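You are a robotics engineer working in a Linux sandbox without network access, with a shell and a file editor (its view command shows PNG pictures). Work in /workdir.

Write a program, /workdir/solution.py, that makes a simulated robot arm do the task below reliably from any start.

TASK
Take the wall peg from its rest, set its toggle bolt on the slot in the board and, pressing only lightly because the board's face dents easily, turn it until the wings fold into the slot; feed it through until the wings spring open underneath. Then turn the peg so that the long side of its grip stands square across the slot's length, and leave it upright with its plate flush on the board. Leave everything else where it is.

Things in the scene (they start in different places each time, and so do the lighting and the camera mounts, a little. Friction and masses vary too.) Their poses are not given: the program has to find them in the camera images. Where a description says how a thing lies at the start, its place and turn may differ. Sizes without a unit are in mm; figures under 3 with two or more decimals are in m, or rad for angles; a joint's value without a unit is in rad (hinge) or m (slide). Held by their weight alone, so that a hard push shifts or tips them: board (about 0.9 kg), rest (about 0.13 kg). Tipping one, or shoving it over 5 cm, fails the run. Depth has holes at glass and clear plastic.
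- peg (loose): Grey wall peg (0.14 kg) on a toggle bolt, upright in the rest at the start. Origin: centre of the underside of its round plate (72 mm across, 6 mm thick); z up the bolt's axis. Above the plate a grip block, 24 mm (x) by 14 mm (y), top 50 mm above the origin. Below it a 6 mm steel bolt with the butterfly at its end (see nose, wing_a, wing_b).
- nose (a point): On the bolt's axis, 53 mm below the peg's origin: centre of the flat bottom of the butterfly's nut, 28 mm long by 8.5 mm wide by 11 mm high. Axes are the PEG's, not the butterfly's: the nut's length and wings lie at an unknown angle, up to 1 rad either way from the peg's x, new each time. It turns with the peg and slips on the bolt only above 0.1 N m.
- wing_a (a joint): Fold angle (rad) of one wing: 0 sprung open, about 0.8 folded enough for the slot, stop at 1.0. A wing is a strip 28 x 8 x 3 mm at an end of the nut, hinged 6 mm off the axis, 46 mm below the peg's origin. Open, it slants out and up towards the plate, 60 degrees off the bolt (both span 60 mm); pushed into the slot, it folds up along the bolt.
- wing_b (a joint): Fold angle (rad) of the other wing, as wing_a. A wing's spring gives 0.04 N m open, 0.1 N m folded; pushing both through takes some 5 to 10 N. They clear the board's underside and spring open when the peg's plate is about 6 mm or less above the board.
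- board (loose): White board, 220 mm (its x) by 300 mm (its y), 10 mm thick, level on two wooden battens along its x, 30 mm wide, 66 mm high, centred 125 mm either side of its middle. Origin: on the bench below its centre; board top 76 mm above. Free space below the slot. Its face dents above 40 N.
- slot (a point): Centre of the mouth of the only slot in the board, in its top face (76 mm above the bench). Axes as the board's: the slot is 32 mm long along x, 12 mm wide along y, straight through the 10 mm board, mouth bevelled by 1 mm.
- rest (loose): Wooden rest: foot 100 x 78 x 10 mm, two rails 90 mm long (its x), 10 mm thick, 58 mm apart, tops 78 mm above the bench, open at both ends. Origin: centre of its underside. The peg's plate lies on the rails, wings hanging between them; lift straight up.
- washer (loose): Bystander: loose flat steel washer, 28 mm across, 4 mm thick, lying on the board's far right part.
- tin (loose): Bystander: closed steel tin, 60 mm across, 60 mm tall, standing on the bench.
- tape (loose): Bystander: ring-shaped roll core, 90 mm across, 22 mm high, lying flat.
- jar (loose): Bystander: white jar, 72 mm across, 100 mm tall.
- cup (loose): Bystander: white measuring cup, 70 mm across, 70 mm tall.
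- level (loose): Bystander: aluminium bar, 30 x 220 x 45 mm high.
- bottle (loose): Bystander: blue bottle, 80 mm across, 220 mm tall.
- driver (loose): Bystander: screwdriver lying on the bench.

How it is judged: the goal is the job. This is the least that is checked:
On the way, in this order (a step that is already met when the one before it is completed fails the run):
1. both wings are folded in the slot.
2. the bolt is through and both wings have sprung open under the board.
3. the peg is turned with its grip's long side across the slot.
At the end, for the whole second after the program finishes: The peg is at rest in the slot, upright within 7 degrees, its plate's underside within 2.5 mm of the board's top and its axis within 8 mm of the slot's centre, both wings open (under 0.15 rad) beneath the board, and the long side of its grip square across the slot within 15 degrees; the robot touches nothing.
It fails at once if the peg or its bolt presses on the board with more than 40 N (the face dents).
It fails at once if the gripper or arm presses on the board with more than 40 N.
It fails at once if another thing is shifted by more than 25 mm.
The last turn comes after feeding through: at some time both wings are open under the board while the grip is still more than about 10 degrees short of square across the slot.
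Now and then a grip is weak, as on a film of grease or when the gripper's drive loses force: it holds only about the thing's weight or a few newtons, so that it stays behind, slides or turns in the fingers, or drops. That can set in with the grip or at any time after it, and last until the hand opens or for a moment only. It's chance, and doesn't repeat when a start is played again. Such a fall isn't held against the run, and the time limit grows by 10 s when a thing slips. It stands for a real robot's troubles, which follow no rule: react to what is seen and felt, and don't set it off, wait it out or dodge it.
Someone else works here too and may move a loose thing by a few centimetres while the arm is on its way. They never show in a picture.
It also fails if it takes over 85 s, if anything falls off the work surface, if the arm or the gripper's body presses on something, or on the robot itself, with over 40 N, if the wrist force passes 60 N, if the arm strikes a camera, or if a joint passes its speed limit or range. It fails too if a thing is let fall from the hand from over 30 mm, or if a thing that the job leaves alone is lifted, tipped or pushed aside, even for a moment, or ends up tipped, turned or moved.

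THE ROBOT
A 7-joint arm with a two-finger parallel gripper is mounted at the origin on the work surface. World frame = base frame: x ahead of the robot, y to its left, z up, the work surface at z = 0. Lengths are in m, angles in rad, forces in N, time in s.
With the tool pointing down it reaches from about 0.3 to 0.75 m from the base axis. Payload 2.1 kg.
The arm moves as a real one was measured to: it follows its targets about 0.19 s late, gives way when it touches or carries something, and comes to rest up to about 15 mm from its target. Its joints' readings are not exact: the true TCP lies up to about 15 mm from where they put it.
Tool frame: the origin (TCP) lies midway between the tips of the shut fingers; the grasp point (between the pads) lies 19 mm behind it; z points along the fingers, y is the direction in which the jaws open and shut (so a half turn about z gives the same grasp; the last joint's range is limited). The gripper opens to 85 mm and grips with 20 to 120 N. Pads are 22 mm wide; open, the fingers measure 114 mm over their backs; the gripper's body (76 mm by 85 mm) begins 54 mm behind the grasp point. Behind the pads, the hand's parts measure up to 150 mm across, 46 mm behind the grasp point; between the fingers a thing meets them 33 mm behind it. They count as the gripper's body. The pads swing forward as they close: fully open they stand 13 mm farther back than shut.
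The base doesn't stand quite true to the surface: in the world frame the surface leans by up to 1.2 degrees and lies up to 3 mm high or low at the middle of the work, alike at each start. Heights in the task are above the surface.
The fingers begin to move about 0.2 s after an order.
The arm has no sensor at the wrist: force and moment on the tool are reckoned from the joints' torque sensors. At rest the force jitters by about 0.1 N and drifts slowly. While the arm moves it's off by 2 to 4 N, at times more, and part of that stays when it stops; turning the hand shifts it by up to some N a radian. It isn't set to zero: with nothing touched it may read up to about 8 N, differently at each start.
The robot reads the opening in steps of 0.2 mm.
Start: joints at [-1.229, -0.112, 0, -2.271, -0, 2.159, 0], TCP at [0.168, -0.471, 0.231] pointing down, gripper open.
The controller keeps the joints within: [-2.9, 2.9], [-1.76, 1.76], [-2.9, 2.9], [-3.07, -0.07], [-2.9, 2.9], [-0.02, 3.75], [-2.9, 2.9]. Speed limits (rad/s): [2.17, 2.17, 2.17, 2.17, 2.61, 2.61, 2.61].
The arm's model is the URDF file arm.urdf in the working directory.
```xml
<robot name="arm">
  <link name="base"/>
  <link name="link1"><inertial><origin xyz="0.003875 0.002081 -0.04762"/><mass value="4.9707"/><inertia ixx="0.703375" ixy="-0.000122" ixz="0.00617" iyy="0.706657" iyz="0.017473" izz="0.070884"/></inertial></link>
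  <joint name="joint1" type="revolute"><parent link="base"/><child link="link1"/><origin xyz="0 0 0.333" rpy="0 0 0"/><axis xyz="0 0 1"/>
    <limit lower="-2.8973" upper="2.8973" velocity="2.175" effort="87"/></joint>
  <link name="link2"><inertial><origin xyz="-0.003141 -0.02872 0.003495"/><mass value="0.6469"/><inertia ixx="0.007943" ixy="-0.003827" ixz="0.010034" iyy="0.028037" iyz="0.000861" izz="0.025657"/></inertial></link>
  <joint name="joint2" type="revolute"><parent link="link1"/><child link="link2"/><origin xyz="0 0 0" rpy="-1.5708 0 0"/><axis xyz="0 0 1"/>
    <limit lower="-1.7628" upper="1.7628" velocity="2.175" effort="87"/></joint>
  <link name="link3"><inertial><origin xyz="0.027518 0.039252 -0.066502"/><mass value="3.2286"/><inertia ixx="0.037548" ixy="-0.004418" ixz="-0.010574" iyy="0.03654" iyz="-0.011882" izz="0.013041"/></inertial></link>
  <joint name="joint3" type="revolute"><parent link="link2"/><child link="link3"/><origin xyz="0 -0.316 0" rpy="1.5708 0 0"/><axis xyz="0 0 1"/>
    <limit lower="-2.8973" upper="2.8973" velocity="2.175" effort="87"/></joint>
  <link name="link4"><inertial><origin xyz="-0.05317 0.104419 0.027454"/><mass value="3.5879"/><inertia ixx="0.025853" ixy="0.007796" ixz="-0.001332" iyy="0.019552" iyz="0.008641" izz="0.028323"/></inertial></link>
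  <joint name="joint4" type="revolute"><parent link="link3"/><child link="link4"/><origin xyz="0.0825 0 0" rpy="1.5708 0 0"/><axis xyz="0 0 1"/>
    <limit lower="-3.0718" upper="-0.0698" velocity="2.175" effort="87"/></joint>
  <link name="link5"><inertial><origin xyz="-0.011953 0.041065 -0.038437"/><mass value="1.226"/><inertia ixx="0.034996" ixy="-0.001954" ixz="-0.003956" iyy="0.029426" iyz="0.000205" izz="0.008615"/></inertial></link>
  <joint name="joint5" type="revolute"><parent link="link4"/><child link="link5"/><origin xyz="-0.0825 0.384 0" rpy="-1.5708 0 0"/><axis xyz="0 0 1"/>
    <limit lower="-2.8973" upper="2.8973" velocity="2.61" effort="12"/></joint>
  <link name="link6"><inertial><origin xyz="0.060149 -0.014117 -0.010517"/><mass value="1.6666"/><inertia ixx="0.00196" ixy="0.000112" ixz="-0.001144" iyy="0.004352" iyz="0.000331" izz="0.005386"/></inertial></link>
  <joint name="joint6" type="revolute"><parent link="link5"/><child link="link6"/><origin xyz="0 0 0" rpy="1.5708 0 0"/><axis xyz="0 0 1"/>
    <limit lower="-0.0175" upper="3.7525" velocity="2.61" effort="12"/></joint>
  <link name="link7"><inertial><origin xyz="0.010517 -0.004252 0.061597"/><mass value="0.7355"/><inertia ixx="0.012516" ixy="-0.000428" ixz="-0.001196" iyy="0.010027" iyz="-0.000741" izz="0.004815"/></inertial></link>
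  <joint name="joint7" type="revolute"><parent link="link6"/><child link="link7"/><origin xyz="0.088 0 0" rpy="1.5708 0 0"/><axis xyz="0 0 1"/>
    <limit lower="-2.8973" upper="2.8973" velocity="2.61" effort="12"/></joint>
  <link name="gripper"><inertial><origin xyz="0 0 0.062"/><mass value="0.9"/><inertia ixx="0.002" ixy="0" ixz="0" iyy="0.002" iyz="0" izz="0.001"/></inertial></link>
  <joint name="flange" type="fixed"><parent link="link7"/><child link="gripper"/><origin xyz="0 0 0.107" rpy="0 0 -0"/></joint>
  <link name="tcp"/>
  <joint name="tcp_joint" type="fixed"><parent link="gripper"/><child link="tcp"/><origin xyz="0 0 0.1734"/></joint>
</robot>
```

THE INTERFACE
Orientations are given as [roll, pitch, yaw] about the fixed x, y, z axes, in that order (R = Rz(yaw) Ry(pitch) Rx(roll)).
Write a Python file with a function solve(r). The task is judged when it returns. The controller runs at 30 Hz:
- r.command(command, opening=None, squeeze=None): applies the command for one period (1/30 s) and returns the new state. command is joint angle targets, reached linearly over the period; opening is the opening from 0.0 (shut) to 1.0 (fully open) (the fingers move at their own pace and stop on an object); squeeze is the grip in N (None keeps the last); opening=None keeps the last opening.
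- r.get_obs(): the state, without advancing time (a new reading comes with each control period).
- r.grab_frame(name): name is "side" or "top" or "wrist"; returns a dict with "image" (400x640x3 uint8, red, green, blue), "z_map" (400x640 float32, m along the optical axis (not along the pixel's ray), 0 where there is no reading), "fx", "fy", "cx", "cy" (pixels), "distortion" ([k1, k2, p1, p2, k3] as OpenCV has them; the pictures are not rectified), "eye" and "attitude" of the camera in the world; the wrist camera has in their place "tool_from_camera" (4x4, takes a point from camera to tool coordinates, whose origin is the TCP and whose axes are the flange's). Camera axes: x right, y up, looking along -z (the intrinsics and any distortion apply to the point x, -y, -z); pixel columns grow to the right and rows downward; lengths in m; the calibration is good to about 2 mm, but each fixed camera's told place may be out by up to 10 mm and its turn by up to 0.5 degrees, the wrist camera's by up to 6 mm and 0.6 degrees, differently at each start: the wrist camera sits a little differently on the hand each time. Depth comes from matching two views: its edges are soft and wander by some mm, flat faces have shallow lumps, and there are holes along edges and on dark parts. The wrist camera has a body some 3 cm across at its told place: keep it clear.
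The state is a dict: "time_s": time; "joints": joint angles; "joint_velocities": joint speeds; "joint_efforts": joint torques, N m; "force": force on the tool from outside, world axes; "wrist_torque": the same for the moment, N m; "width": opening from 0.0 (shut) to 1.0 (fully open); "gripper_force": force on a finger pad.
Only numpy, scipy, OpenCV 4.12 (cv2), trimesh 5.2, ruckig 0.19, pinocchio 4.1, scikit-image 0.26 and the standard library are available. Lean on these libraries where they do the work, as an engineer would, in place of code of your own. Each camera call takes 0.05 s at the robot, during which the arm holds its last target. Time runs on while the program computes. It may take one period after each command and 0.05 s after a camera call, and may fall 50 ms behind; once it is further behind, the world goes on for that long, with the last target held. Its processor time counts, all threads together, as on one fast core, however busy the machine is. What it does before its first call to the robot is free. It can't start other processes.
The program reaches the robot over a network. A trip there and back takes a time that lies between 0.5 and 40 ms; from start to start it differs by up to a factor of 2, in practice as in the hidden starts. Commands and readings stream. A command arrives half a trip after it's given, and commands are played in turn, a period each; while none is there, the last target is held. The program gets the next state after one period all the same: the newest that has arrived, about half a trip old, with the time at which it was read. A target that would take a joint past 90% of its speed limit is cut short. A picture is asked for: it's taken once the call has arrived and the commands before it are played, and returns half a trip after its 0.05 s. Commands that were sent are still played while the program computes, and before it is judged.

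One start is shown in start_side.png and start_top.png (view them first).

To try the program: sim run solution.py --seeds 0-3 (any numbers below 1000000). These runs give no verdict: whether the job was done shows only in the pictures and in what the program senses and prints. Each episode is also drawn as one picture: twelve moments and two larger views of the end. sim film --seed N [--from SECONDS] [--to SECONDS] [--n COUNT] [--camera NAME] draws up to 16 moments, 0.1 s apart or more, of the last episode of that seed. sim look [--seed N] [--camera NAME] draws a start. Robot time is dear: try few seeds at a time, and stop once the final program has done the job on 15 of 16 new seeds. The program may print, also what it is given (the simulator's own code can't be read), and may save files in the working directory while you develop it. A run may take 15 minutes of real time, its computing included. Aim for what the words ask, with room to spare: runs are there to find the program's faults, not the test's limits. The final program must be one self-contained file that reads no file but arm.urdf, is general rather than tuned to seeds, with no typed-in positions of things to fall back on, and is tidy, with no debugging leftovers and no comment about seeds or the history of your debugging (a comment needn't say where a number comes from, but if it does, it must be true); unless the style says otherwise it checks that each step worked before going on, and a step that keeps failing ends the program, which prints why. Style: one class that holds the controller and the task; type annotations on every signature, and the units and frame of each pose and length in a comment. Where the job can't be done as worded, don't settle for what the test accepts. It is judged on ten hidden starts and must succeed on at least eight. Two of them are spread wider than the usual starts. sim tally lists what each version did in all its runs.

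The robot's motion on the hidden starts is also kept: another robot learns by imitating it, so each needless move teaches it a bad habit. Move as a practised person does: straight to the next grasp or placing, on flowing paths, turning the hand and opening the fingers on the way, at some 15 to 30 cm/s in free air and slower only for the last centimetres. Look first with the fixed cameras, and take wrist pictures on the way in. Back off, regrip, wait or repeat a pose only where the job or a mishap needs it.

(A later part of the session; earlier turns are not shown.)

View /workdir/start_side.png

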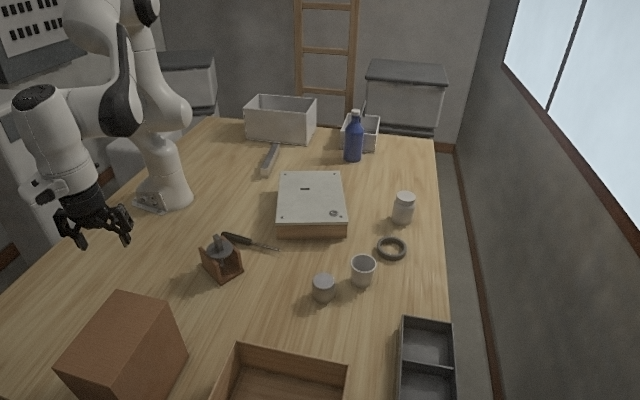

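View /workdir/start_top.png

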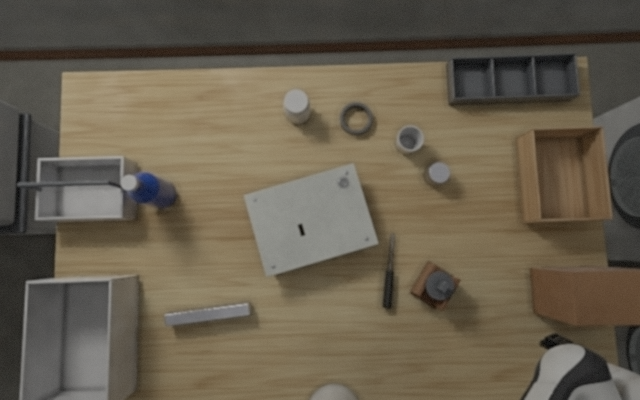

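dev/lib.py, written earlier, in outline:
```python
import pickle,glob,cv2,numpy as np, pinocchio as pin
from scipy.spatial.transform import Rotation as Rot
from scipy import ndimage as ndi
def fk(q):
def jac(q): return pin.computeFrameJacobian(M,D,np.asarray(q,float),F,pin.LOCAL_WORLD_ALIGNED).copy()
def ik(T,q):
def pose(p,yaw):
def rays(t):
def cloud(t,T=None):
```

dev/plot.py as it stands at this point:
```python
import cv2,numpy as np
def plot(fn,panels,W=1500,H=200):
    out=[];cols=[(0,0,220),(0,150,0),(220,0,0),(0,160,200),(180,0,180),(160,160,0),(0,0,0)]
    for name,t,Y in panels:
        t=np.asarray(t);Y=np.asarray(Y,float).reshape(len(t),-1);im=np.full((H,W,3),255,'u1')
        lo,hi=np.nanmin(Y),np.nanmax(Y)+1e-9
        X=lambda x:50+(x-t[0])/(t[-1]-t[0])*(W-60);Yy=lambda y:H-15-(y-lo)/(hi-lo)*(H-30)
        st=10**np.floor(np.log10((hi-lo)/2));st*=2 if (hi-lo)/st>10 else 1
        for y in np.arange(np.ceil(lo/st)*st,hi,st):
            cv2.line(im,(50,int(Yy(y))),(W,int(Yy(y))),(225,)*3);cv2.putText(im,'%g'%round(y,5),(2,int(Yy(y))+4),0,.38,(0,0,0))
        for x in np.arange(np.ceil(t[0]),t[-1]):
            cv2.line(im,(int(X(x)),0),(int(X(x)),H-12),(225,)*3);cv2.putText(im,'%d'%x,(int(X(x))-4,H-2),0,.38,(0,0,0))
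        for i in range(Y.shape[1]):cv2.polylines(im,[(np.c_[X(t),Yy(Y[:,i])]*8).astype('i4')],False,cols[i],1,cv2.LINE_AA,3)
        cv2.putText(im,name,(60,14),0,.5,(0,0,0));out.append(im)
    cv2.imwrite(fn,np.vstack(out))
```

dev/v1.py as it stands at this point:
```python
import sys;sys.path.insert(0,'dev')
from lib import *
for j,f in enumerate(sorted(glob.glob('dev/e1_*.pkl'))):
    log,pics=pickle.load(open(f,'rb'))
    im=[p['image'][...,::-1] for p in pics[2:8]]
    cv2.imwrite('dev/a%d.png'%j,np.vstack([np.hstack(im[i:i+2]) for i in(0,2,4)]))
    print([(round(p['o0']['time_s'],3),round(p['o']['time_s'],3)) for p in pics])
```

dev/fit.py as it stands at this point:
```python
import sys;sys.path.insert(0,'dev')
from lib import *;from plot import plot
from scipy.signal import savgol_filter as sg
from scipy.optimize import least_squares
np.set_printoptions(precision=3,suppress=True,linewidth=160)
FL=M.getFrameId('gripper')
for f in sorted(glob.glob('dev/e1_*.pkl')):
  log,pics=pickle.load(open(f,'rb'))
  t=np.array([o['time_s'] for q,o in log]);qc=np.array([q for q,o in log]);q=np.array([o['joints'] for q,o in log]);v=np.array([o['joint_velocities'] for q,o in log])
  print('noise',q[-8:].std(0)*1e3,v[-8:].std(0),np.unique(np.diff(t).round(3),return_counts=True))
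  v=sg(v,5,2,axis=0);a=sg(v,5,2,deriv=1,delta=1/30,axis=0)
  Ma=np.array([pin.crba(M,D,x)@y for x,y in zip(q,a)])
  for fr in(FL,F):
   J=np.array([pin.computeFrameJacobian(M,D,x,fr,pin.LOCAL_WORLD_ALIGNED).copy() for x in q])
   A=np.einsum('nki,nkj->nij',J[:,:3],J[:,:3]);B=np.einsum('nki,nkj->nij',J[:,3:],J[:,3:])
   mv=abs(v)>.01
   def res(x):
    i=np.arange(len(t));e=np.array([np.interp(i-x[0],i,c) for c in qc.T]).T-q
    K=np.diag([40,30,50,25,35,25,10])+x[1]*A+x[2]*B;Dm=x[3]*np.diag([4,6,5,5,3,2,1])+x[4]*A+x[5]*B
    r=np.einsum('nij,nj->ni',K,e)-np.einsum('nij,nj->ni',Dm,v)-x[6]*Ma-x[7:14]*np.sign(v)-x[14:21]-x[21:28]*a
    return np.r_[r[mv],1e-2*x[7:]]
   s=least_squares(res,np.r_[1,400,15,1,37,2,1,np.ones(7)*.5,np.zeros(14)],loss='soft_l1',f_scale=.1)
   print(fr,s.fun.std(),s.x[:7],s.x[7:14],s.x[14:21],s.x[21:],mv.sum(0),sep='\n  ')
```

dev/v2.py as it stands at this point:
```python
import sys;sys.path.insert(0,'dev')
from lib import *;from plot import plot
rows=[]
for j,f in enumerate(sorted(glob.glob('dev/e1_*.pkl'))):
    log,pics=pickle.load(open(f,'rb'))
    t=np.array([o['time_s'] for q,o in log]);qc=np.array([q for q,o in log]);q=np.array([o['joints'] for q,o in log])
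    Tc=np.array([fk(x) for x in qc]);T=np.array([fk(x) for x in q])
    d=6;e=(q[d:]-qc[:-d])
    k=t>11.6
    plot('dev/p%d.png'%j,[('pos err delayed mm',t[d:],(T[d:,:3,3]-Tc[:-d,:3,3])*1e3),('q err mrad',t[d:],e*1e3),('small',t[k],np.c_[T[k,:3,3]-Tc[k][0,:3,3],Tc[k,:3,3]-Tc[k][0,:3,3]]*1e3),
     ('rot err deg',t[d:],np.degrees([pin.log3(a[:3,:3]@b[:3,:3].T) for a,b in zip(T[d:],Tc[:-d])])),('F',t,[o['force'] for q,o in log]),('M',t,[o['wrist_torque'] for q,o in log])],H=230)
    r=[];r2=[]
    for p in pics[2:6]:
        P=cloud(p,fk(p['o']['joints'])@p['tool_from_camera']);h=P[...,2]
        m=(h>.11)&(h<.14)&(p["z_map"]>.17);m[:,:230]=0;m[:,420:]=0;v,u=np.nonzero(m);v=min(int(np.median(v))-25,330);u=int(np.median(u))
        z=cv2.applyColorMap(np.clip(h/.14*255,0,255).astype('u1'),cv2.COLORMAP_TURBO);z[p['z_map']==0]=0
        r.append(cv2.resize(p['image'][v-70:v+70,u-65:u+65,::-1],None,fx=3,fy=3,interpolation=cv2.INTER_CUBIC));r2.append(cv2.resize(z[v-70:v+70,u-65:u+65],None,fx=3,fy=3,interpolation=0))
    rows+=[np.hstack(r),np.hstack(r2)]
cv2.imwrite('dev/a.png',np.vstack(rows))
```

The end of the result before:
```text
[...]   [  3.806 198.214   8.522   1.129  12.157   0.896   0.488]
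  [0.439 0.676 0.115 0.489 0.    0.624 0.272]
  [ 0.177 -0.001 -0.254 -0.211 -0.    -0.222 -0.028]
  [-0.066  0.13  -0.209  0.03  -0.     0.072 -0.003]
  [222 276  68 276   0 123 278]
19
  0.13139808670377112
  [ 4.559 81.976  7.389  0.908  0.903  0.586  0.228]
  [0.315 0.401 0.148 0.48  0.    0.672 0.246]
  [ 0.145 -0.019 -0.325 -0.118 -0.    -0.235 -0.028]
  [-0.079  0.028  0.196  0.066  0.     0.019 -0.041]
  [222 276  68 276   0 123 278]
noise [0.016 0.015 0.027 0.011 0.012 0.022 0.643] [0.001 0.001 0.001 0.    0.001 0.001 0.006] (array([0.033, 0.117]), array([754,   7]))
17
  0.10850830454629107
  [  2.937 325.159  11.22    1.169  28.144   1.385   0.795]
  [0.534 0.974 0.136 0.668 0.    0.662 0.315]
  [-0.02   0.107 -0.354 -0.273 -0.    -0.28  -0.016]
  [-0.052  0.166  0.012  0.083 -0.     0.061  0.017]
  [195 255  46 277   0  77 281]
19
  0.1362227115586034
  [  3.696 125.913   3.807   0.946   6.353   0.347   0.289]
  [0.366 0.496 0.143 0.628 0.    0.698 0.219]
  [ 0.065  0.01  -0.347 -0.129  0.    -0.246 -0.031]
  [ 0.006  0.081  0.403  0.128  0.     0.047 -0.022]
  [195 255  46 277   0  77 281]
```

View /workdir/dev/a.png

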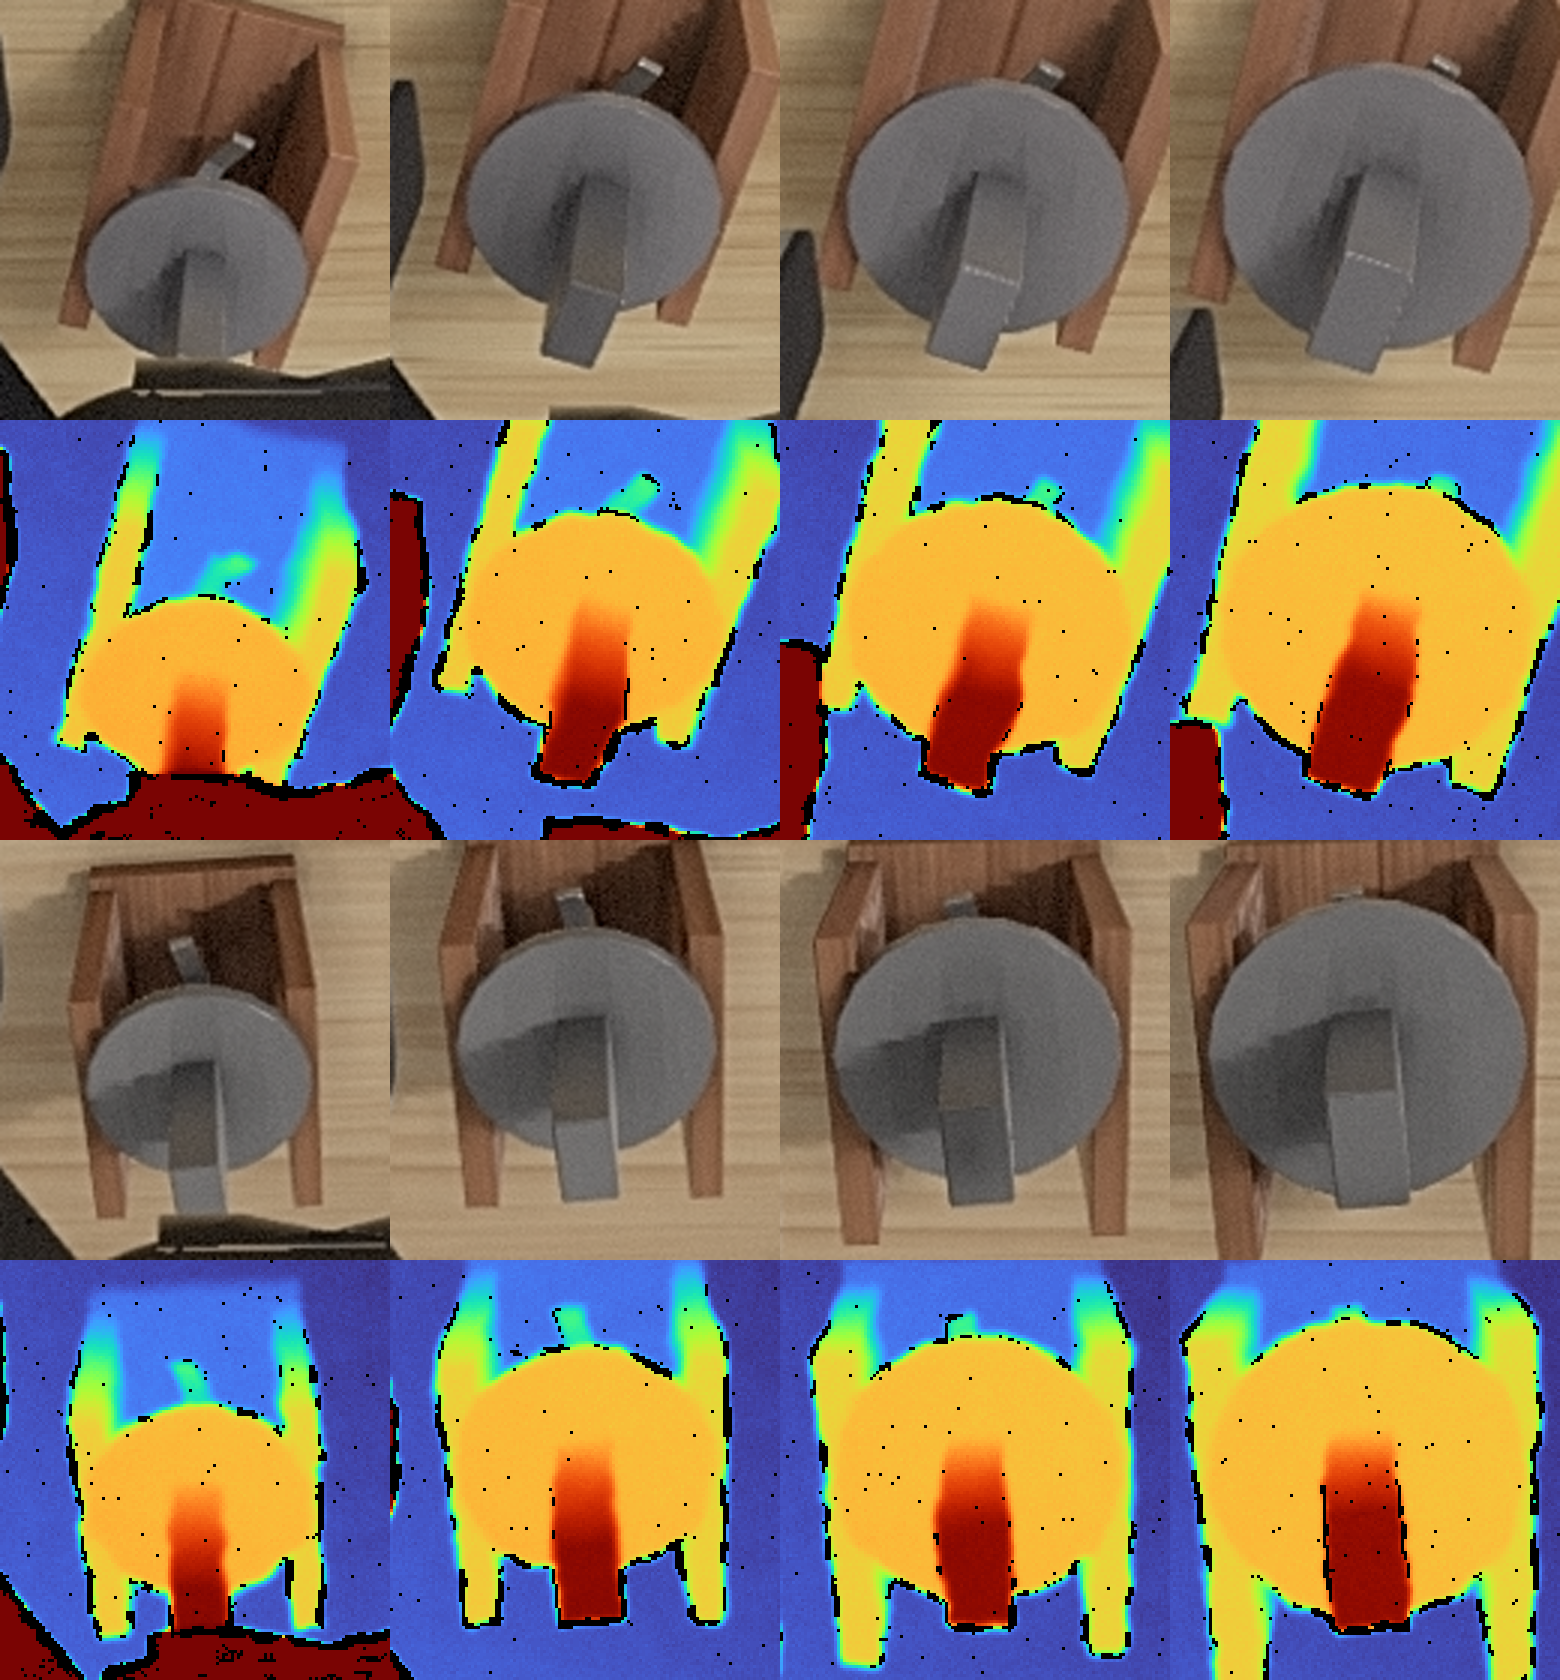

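```bash
cd /workdir; which gcc cc clang; cat > dev/fit2.py <<'E'
import sys;sys.path.insert(0,'dev')
from lib import *;from plot import plot
from scipy.optimize import least_squares
from multiprocessing import Pool
np.set_printoptions(precision=3,suppress=True,linewidth=160)
FL=M.getFrameId('gripper')
data=[]
for f in sorted(glob.glob('dev/e1_*.pkl')):
  log,pics=pickle.load(open(f,'rb'))
  t=np.array([o['time_s'] for q,o in log]);qc=np.array([q for q,o in log]);q=np.array([o['joints'] for q,o in log])
  dt=1/120;T=np.arange(t[0],t[-1],dt);Q=np.array([np.interp(T,t,c) for c in q.T]).T
  J=np.array([pin.computeFrameJacobian(M,D,x,FL,pin.LOCAL_WORLD_ALIGNED).copy() for x in Q])
  V=np.gradient(Q,dt,axis=0)
  Mm=np.array([pin.crba(M,D,x).copy() for x in Q]);C=np.array([pin.nonLinearEffects(M,D,x,v).copy()-pin.computeGeneralizedGravity(M,D,x) for x,v in zip(Q,V)])
  tt=np.sort(np.r_[t,t-1/30+1e-4]);qq=np.repeat(qc,2,0);qq=np.r_[qq[:1],qq[:-1]]
  data.append((t,q,T,Q,np.einsum('nki,nkj->nij',J[:,:3],J[:,:3]),np.einsum('nki,nkj->nij',J[:,3:],J[:,3:]),Mm,C,tt,qq,J))
def sim(X,d):
  t,q,T,Q,A,B,Mm,C,tt,qq,J=d;n=len(X)
  QC=np.array([np.array([np.interp(T-x[0],tt,c) for c in qq.T]).T for x in X])
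  x=np.tile(Q[0],(n,1));v=x*0;out=[];fr=x*0
  Kq=np.diag([40,30,50,25,35,25,10.]);Dq=np.diag([4,6,5,5,3,2,1.]);e=lambda i:X[:,i,None,None]
  for i in range(len(T)):
    out.append(x)
    K=Kq+e(1)*A[i]+e(2)*B[i];Dm=e(3)*Dq+e(4)*A[i]+e(5)*B[i];Mi=Mm[i]+e(6)*np.eye(7)
    W=np.linalg.inv(Mi+dt*Dm)
    v0=np.einsum('nij,nj->ni',W,np.einsum('nij,nj->ni',Mi,v)+dt*(np.einsum('nij,nj->ni',K,QC[:,i]-x)-C[i]-X[:,14:21]))
    for it in range(3):
      for j in range(7):
        fr[:,j]=np.clip(fr[:,j]-(v0[:,j]+dt*(W[:,j]*fr).sum(1))/(dt*W[:,j,j]),-abs(X[:,7+j]),abs(X[:,7+j]))
    v=v0+dt*np.einsum('nij,nj->ni',W,fr);x=x+v*dt
  return np.array(out).transpose(1,0,2)
def fit(k):
  d=data[k];x0=np.r_[.05,400,15,1,37,2,.1,.55,1,.4,.7,.5,.6,.3,np.zeros(7)];h=np.r_[.002,4,.2,.01,.5,.05,.01,np.ones(14)*.01]
  R=lambda X:(sim(X,d)-d[3])[:,::4].reshape(len(X),-1)*1e3
  def Jf(x):
    r=R(np.vstack([x,x+np.diag(h)]));return ((r[1:]-r[0])/h[:,None]).T
  s=least_squares(lambda x:R(x[None])[0],x0,Jf,x_scale=h,max_nfev=14)
  print(s.fun.reshape(-1,7).std(0),s.x[:7],s.x[7:14],s.x[14:],sep='\n  ')
  r=s.fun.reshape(-1,7);plot('dev/p%d.png'%k,[('res',d[2][::4],r),('mm',d[2][::4],np.einsum('nij,nj->ni',d[10][::4,:3],r))])
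Pool(2).map(fit,[0,1])
E
OMP_NUM_THREADS=1 python dev/fit2.py
```

```text
[0.88  0.661 0.65  0.584 0.105 0.765 0.758]
  [  0.095 418.907  17.453   1.162  38.591   2.256   0.02 ]
  [0.691 1.152 0.269 0.743 0.513 0.796 0.39 ]
  [-0.118  0.164 -0.422 -0.309 -0.276 -0.325 -0.005]
[0.967 0.964 1.287 1.014 0.123 1.402 1.091]
  [  0.12  498.173  27.899   1.247  39.989   3.156   0.004]
  [0.666 1.127 0.473 0.738 7.665 0.862 0.527]
  [ 0.121  0.086  0.001 -0.303 -7.115 -0.319 -0.029]
which: no gcc in (/usr/local/sbin:/usr/local/bin:/usr/sbin:/usr/bin:/sbin:/bin)
which: no cc in (/usr/local/sbin:/usr/local/bin:/usr/sbin:/usr/bin:/sbin:/bin)
which: no clang in (/usr/local/sbin:/usr/local/bin:/usr/sbin:/usr/bin:/sbin:/bin)
```

```bash
cd /workdir; cat > dev/v3.py <<'E'
import sys;sys.path.insert(0,'dev')
from lib import *
np.set_printoptions(precision=2,suppress=True,linewidth=160)
ims=[pickle.load(open(f,'rb'))['wrist'] for f in sorted(glob.glob('dev/cap_*.pkl'))]
rows=[]
for w in ims:
    P=cloud(w,w['tool_from_camera'])[w['z_map']>0]*1e3;P=P[(P[:,2]>-55)&(P[:,2]<5)&(abs(P[:,0])<30)]
    r=[]
    for a,b in((1,0),(1,2),(0,2)):
        im=np.full((300,620 if a==1 else 300,3),255,'u1')
        for p in P:
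            u=int(p[a]*5+im.shape[1]/2);v=int(p[b]*5+(150 if b==0 else 280))
            if 0<=u<im.shape[1] and 0<=v<300:im[v,u]=(255,0,0) if p[1]>0 else (0,0,255)
        im[:,im.shape[1]//2]=128;im[150 if b==0 else 280]=128;r.append(im)
    rows.append(np.hstack(r))
cv2.imwrite('dev/a.png',np.vstack(rows))
r=[]
for f in sorted(glob.glob('dev/e1_*.pkl')):
    log,pics=pickle.load(open(f,'rb'));rr=[]
    for p in pics[6:]:
        P=cloud(p,fk(p['o']['joints'])@p['tool_from_camera']);h=P[...,2]
        for h0 in(0,.076):
            k=(abs(h-h0)<.02)&(p['z_map']>0);Q=P[k];k=np.ones(len(Q),bool)
            for tol in(.008,.004,.003,.002):
                c=np.linalg.lstsq(np.c_[Q[k,:2]-Q[:,:2].mean(0)*0-fk(p['o']['joints'])[:2,3],np.ones(k.sum())],Q[k,2],rcond=None)[0];e=Q[:,2]-(Q[:,:2]-fk(p['o']['joints'])[:2,3])@c[:2]-c[2];k=abs(e)<tol
            print(c*1e3,'%.2f'%(e[k].std()*1e3),end='  ')
        print()
        g=ndi.gaussian_filter(p['image'].mean(2),3)[150:260,280:380];v,u=np.unravel_index(g.argmin(),g.shape);v+=150;u+=280
        rr.append(cv2.resize(p['image'][v-32:v+32,u-32:u+32,::-1],None,fx=6,fy=6,interpolation=0))
    r.append(np.hstack(rr))
cv2.imwrite('dev/a0.png',np.vstack(r))
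E
python dev/v3.py
```

View /workdir/dev/a.png

View /workdir/dev/a0.png

```text
[35.01 11.92 11.05] 0.77  [35.1  10.44 86.56] 0.71  
[35.14 12.18 10.46] 0.72  [35.32 11.79 85.97] 0.65  
[35.25 14.07 10.42] 0.74  [35.93 13.87 85.96] 0.66  
[33.97 10.94 10.62] 0.73  [34.03 10.87 86.16] 0.66  
[ 36.16 -10.25  11.01] 0.78  [ 36.24 -10.15  86.98] 0.72  
[ 36.45 -10.24  10.74] 0.72  [ 36.59 -10.26  86.71] 0.66  
[40.04 -7.53 10.84] 0.72  [40.25 -7.87 86.85] 0.67  
[ 31.94 -10.1   10.84] 0.73  [31.92 -9.81 86.78] 0.65
```

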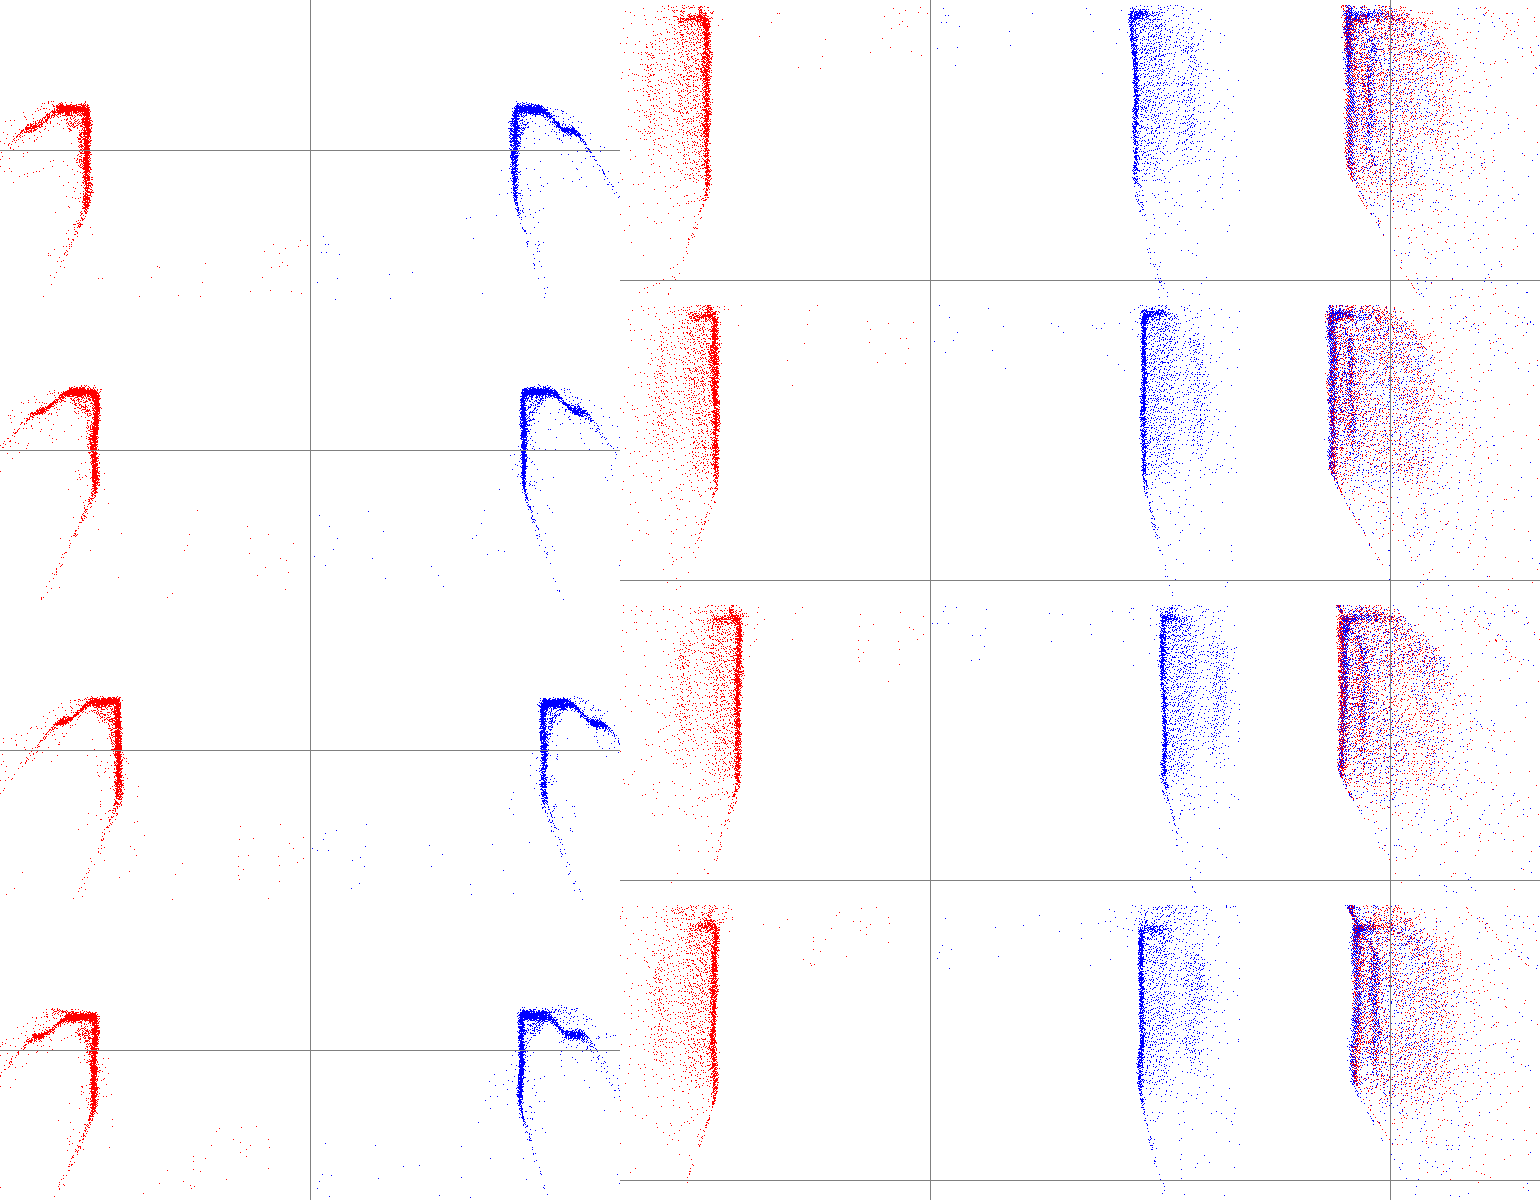

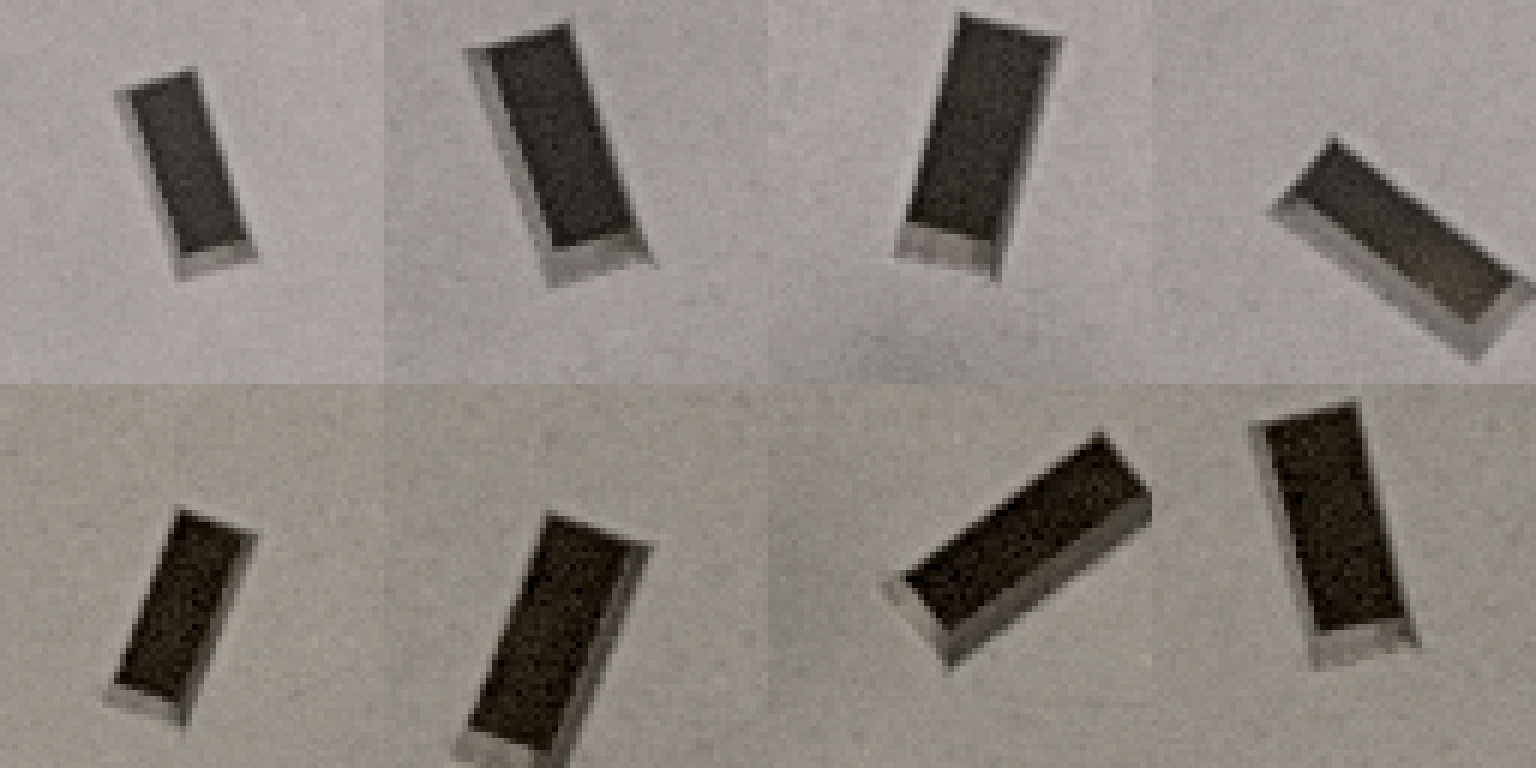

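```bash
cd /workdir; cat > dev/sur.py <<'E'
import sys;sys.path.insert(0,'/workdir/dev')
from lib import *;from plot import plot
FL=M.getFrameId('gripper')
class Sur:
    def __init__(s,seed,q0):
        g=np.random.default_rng(seed);s.g=g;s.q=q0.copy();s.v=np.zeros(7);s.t=0;s.cm=[(0,q0.copy())];s.fr=np.zeros(7)
        s.f=np.array([.62,1.1,.45,.72,.6,.75,.35])*g.uniform(.75,1.25,7);s.b=np.array([0,.1,-.2,-.3,0,-.3,0])+g.normal(0,.1,7)*[1,1,1,1,1,1,.2];s.d=g.uniform(.075,.12);s.floor=-1;s.F=np.zeros(3);s.ext=np.zeros(3)
    def run(s,T):
        dt=1/240;tt=np.array([c[0] for c in s.cm[-16:]]);qq=np.array([c[1] for c in s.cm[-16:]])
        for i in range(int(round(T/dt))):
            qc=np.array([np.interp(s.t-s.d,tt,c) for c in qq.T]);J=pin.computeFrameJacobian(M,D,s.q,FL,pin.LOCAL_WORLD_ALIGNED).copy()
            A=J[:3].T@J[:3];B=J[3:].T@J[3:];K=np.diag([40,30,50,25,35,25,10.])+410*A+16*B;Dm=1.16*np.diag([4,6,5,5,3,2,1.])+38*A+2.2*B
            Mi=pin.crba(M,D,s.q)+.02*np.eye(7);W=np.linalg.inv(Mi+dt*Dm);Jt=jac(s.q)[:3];z=fk(s.q)[2,3];vv=Jt@s.v
            fn=max(0,(s.floor-z)*2e4-150*vv[2]) if z<s.floor else 0;s.F=np.r_[-.4*fn*vv[:2]/max(np.linalg.norm(vv[:2]),.005),fn]+s.ext
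            v0=W@(Mi@s.v+dt*(K@(qc-s.q)-s.b+Jt.T@s.F))
            for it in range(3):
                for j in range(7):s.fr[j]=min(s.f[j],max(-s.f[j],s.fr[j]-(v0[j]+dt*W[j]@s.fr)/(dt*W[j,j])))
            s.v=v0+dt*W@s.fr;s.q=s.q+s.v*dt;s.t+=dt
    def get_obs(s):return dict(time_s=s.t,joints=s.q+s.g.normal(0,2e-5,7),joint_velocities=s.v+s.g.normal(0,1e-3,7),force=s.F+s.g.normal(0,.2,3))
    def command(s,q,**k):
        s.cm+=[(s.t+1e-5,s.cm[-1][1]),(s.t+1/30,q.copy())];s.run(1/30);return s.get_obs()
    def grab_frame(s,n):s.run(.092)
E
cat > dev/ctl.py <<'E'
from sur import *
from multiprocessing import Pool
FR=np.array([.62,1.1,.45,.72,.6,.75,.35]);BI=np.array([0,.1,0,-.3,0,-.3,0]);U=[0,1,3,4,5,6]
def trial(seed,P,draw=False):
    g=np.random.default_rng(seed+99);tg=np.array([g.uniform(.4,.64),g.uniform(.05,.3),.14]);p0=np.array([.56,-.25,.1])
    q=ik(pose(p0,0),np.array([-.4,.3,0,-2,0,2.3,0]));r=Sur(seed,q);r.ext[2]=-1.4*P.get('load',0)
    S=[(.3,.9,np.array([0,0,.1,0,0,0])),(.8,2.3,np.r_[tg[:2]-p0[:2],0,.02,.01,g.uniform(-1,1)]),(2.3,1.3,np.r_[0,0,-.045,0,0,0]),(2.6,.8,np.r_[g.normal(0,.003,2),0,0,0,0]),(3.4,.5,np.r_[g.normal(0,.001,2),0,0,0,0]),(3.5,1.1,np.r_[0,0,-.025,0,0,0])]
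    def ref(t):
        x=np.r_[p0,0,0,0]
        for a,T,d in S:s=np.clip((t-a)/T,0,1);x=x+d*s**3*(10-15*s+6*s*s)
        T=pose(x[:3],x[5]);T[:3,:3]=pin.exp3(np.r_[x[3:5],0])@T[:3,:3];return T
    o=r.get_obs();I=np.zeros(7);z=np.zeros(7);L=[];pics=[1.2,2.0,2.45,3.25];h=1/30
    while r.t<5:
        t=o['time_s'];lead=P['lead'];snap=pics and t>pics[0]
        if snap:lead+=.04
        q=ik(ref(t+lead),q);a=ik(ref(t+lead-h),q);b=ik(ref(t+lead+h),q);v=(b-a)/2/h;ac=(a+b-2*q)/h/h
        C=fk(o['joints']);T=ref(t);ec=np.r_[T[:3,3]-C[:3,3],pin.log3(T[:3,:3]@C[:3,:3].T)];e=np.zeros(7);e[U]=np.linalg.solve(jac(o['joints'])[:,U],ec)
        J=pin.computeFrameJacobian(M,D,q,FL,pin.LOCAL_WORLD_ALIGNED).copy();A=J[:3].T@J[:3];B=J[3:].T@J[3:]
        K=np.diag([40,30,50,25,35,25,10.])+400*A+15*B;Dm=1.16*np.diag([4,6,5,5,3,2,1.])+38*A+2.2*B
        z=np.clip(z+(v+P['ke']*e)*h/P['sig'],-1,1);I+=P['ki']*np.clip(e,-P['ec'],P['ec'])*h
        qc=q+P['kp']*e+I+np.linalg.solve(K,Dm@v+pin.crba(M,D,q)@ac+P['fs']*FR*z+BI)
        L.append(np.r_[t,ec,qc-q,np.linalg.norm(jac(r.q)[:3]@r.v)]);o=r.command(qc)
        if snap:pics.pop(0);r.grab_frame('w');o=r.get_obs()
    L=np.array(L)
    if draw:return L
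    k=(L[:,0]>4.0);return np.linalg.norm(L[k,1:3],axis=1).max()*1e3,np.degrees(abs(L[k,4:6]).max()),abs(L[:,1:4]).max()*1e3
if __name__=='__main__':
  base=dict(lead=.13,kp=.6,ki=2,ke=4,sig=.002,fs=.9,ec=.005,load=0)
  with Pool(4) as p:
    for ch in eval(sys.argv[1]):
        P={**base,**ch};R=np.array(p.starmap(trial,[(s,P) for s in range(12)]));print(ch,R.mean(0).round(2),R.max(0).round(2))
  pl=[]
  for s in range(3):
    L=trial(s,P,True);pl+=[('e',L[:,0],L[:,1:4]*1e3),('u',L[:,0],L[:,7:14]*1e3)]
  plot('dev/p0.png',pl+[('v',L[:,0],L[:,14])])
E
OMP_NUM_THREADS=1 python dev/ctl.py "[{},{'kp':0},{'kp':1.2},{'kp':1.8},{'ki':0},{'ki':4},{'ke':0},{'ke':2},{'ke':8},{'sig':.0007},{'sig':.005},{'fs':.7},{'fs':1.1},{'load':1},{'kp':1.2,'ki':4}]"
```

View /workdir/dev/p0.png

```text
{} [0.82 0.04 4.34] [1.86 0.08 6.15]
{'kp': 0} [0.64 0.04 4.9 ] [1.18 0.11 7.89]
{'kp': 1.2} [12.13  0.17 11.45] [19.79  0.5  17.98]
{'kp': 1.8} [497.35   6.09 464.06] [801.82  19.93 798.11]
{'ki': 0} [1.   0.12 5.06] [1.73 0.22 7.7 ]
{'ki': 4} [1.35 0.06 4.68] [2.72 0.18 6.12]
{'ke': 0} [0.94 0.05 4.32] [1.91 0.09 6.15]
{'ke': 2} [0.74 0.04 4.33] [1.46 0.08 6.15]
{'ke': 8} [1.07 0.06 4.35] [1.82 0.15 6.16]
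{'sig': 0.0007} [0.88 0.04 4.33] [2.12 0.08 6.13]
{'sig': 0.005} [0.96 0.05 4.37] [1.72 0.1  6.31]
{'fs': 0.7} [0.87 0.09 4.63] [1.55 0.24 6.56]
{'fs': 1.1} [1.21 0.06 4.32] [2.77 0.14 5.85]
{'load': 1} [0.8  0.04 5.23] [1.82 0.07 7.2 ]
{'kp': 1.2, 'ki': 4} [19.01  0.4  17.99] [30.27  0.77 27.1 ]
```

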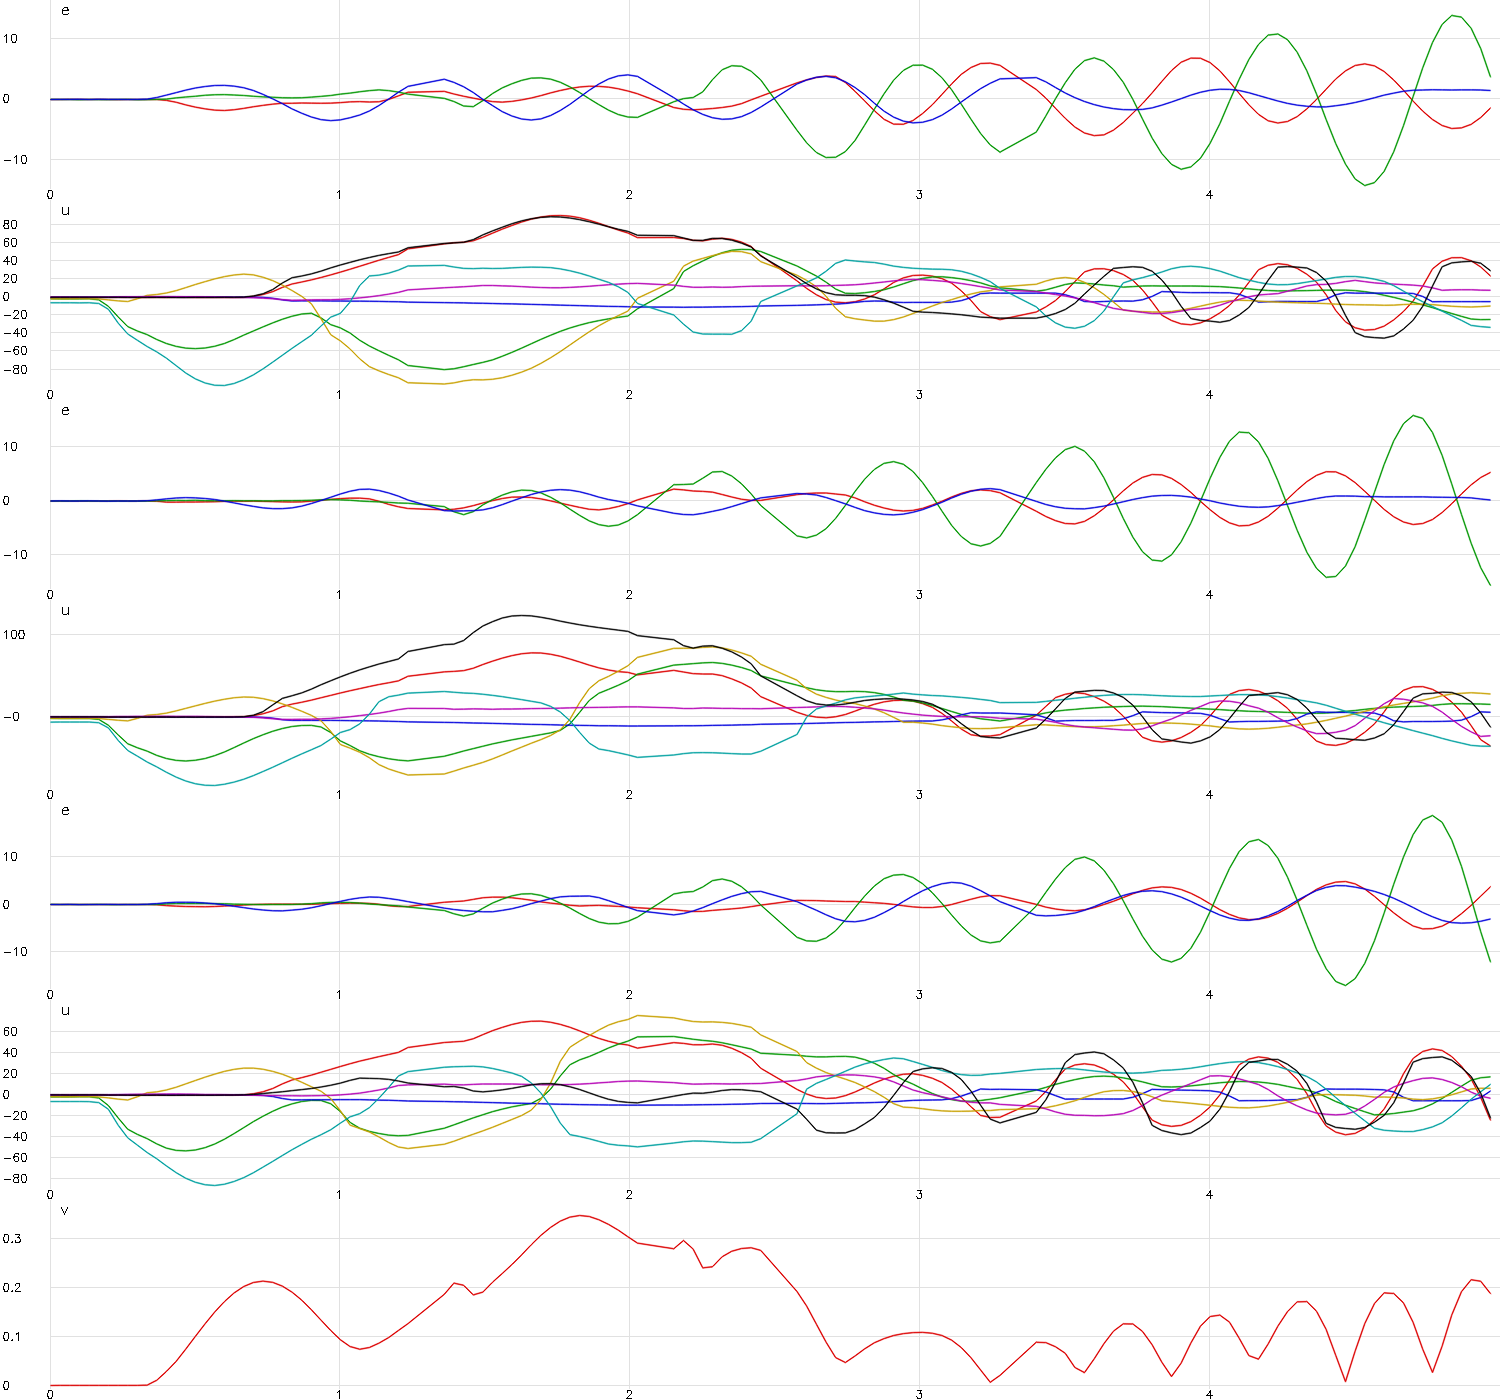

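```bash
cd /workdir; sed -i "s/qc=q+P\['kp'\]\*e+I/ev=(e-ep)\/max(t-tp,h);ep=e;tp=t;ef+=.6*(ev-ef);qc=q+P['kp']*e+P['kd']*ef+I/; s/o=r.get_obs();I=/ep=0;tp=-1;ef=0;o=r.get_obs();I=/; s/base=dict(lead=.13,kp=.6,ki=2,ke=4/base=dict(kd=0,lead=.12,kp=.2,ki=1.5,ke=2.5/" dev/ctl.py; OMP_NUM_THREADS=1 python dev/ctl.py "[{'kp':0},{'ki':1},{'ki':2.5},{'ke':1.5},{'ke':4},{'sig':.001},{'fs':.8},{'fs':1},{'ec':.002},{'ec':.002,'ki':2.5},{'kd':.05},{'kd':.1},{'kd':.08,'kp':.5,'ki':2.5,'ke':4},{'kd':.06,'kp':.3,'ki':2,'ke':3,'sig':.001,'ec':.003},{}]"
```

```text
{'kp': 0} [1.33 0.08 7.08] [ 2.23  0.18 11.58]
{'ki': 1} [1.17 0.08 6.76] [ 2.18  0.16 10.85]
{'ki': 2.5} [0.65 0.03 5.88] [1.2  0.04 9.3 ]
{'ke': 1.5} [1.12 0.06 6.46] [ 2.15  0.11 10.33]
{'ke': 4} [1.15 0.06 6.47] [ 1.96  0.11 10.34]
{'sig': 0.001} [1.07 0.06 6.48] [ 1.79  0.11 10.34]
{'fs': 0.8} [1.27 0.1  6.71] [ 2.12  0.26 10.64]
{'fs': 1} [0.95 0.04 6.21] [ 1.48  0.07 10.03]
{'ec': 0.002} [0.97 0.09 6.89] [ 1.59  0.22 11.16]
{'ec': 0.002, 'ki': 2.5} [0.98 0.07 6.58] [ 1.55  0.18 10.67]
{'kd': 0.05} [1.04 0.07 6.49] [ 1.65  0.15 10.28]
{'kd': 0.1} [1.22 0.08 6.63] [ 2.22  0.16 10.33]
{'kd': 0.08, 'kp': 0.5, 'ki': 2.5, 'ke': 4} [0.66 0.04 5.72] [0.99 0.09 8.57]
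{'kd': 0.06, 'kp': 0.3, 'ki': 2, 'ke': 3, 'sig': 0.001, 'ec': 0.003} [0.88 0.07 6.36] [ 1.55  0.15 10.06]
{} [1.09 0.06 6.47] [ 1.77  0.11 10.34]
```

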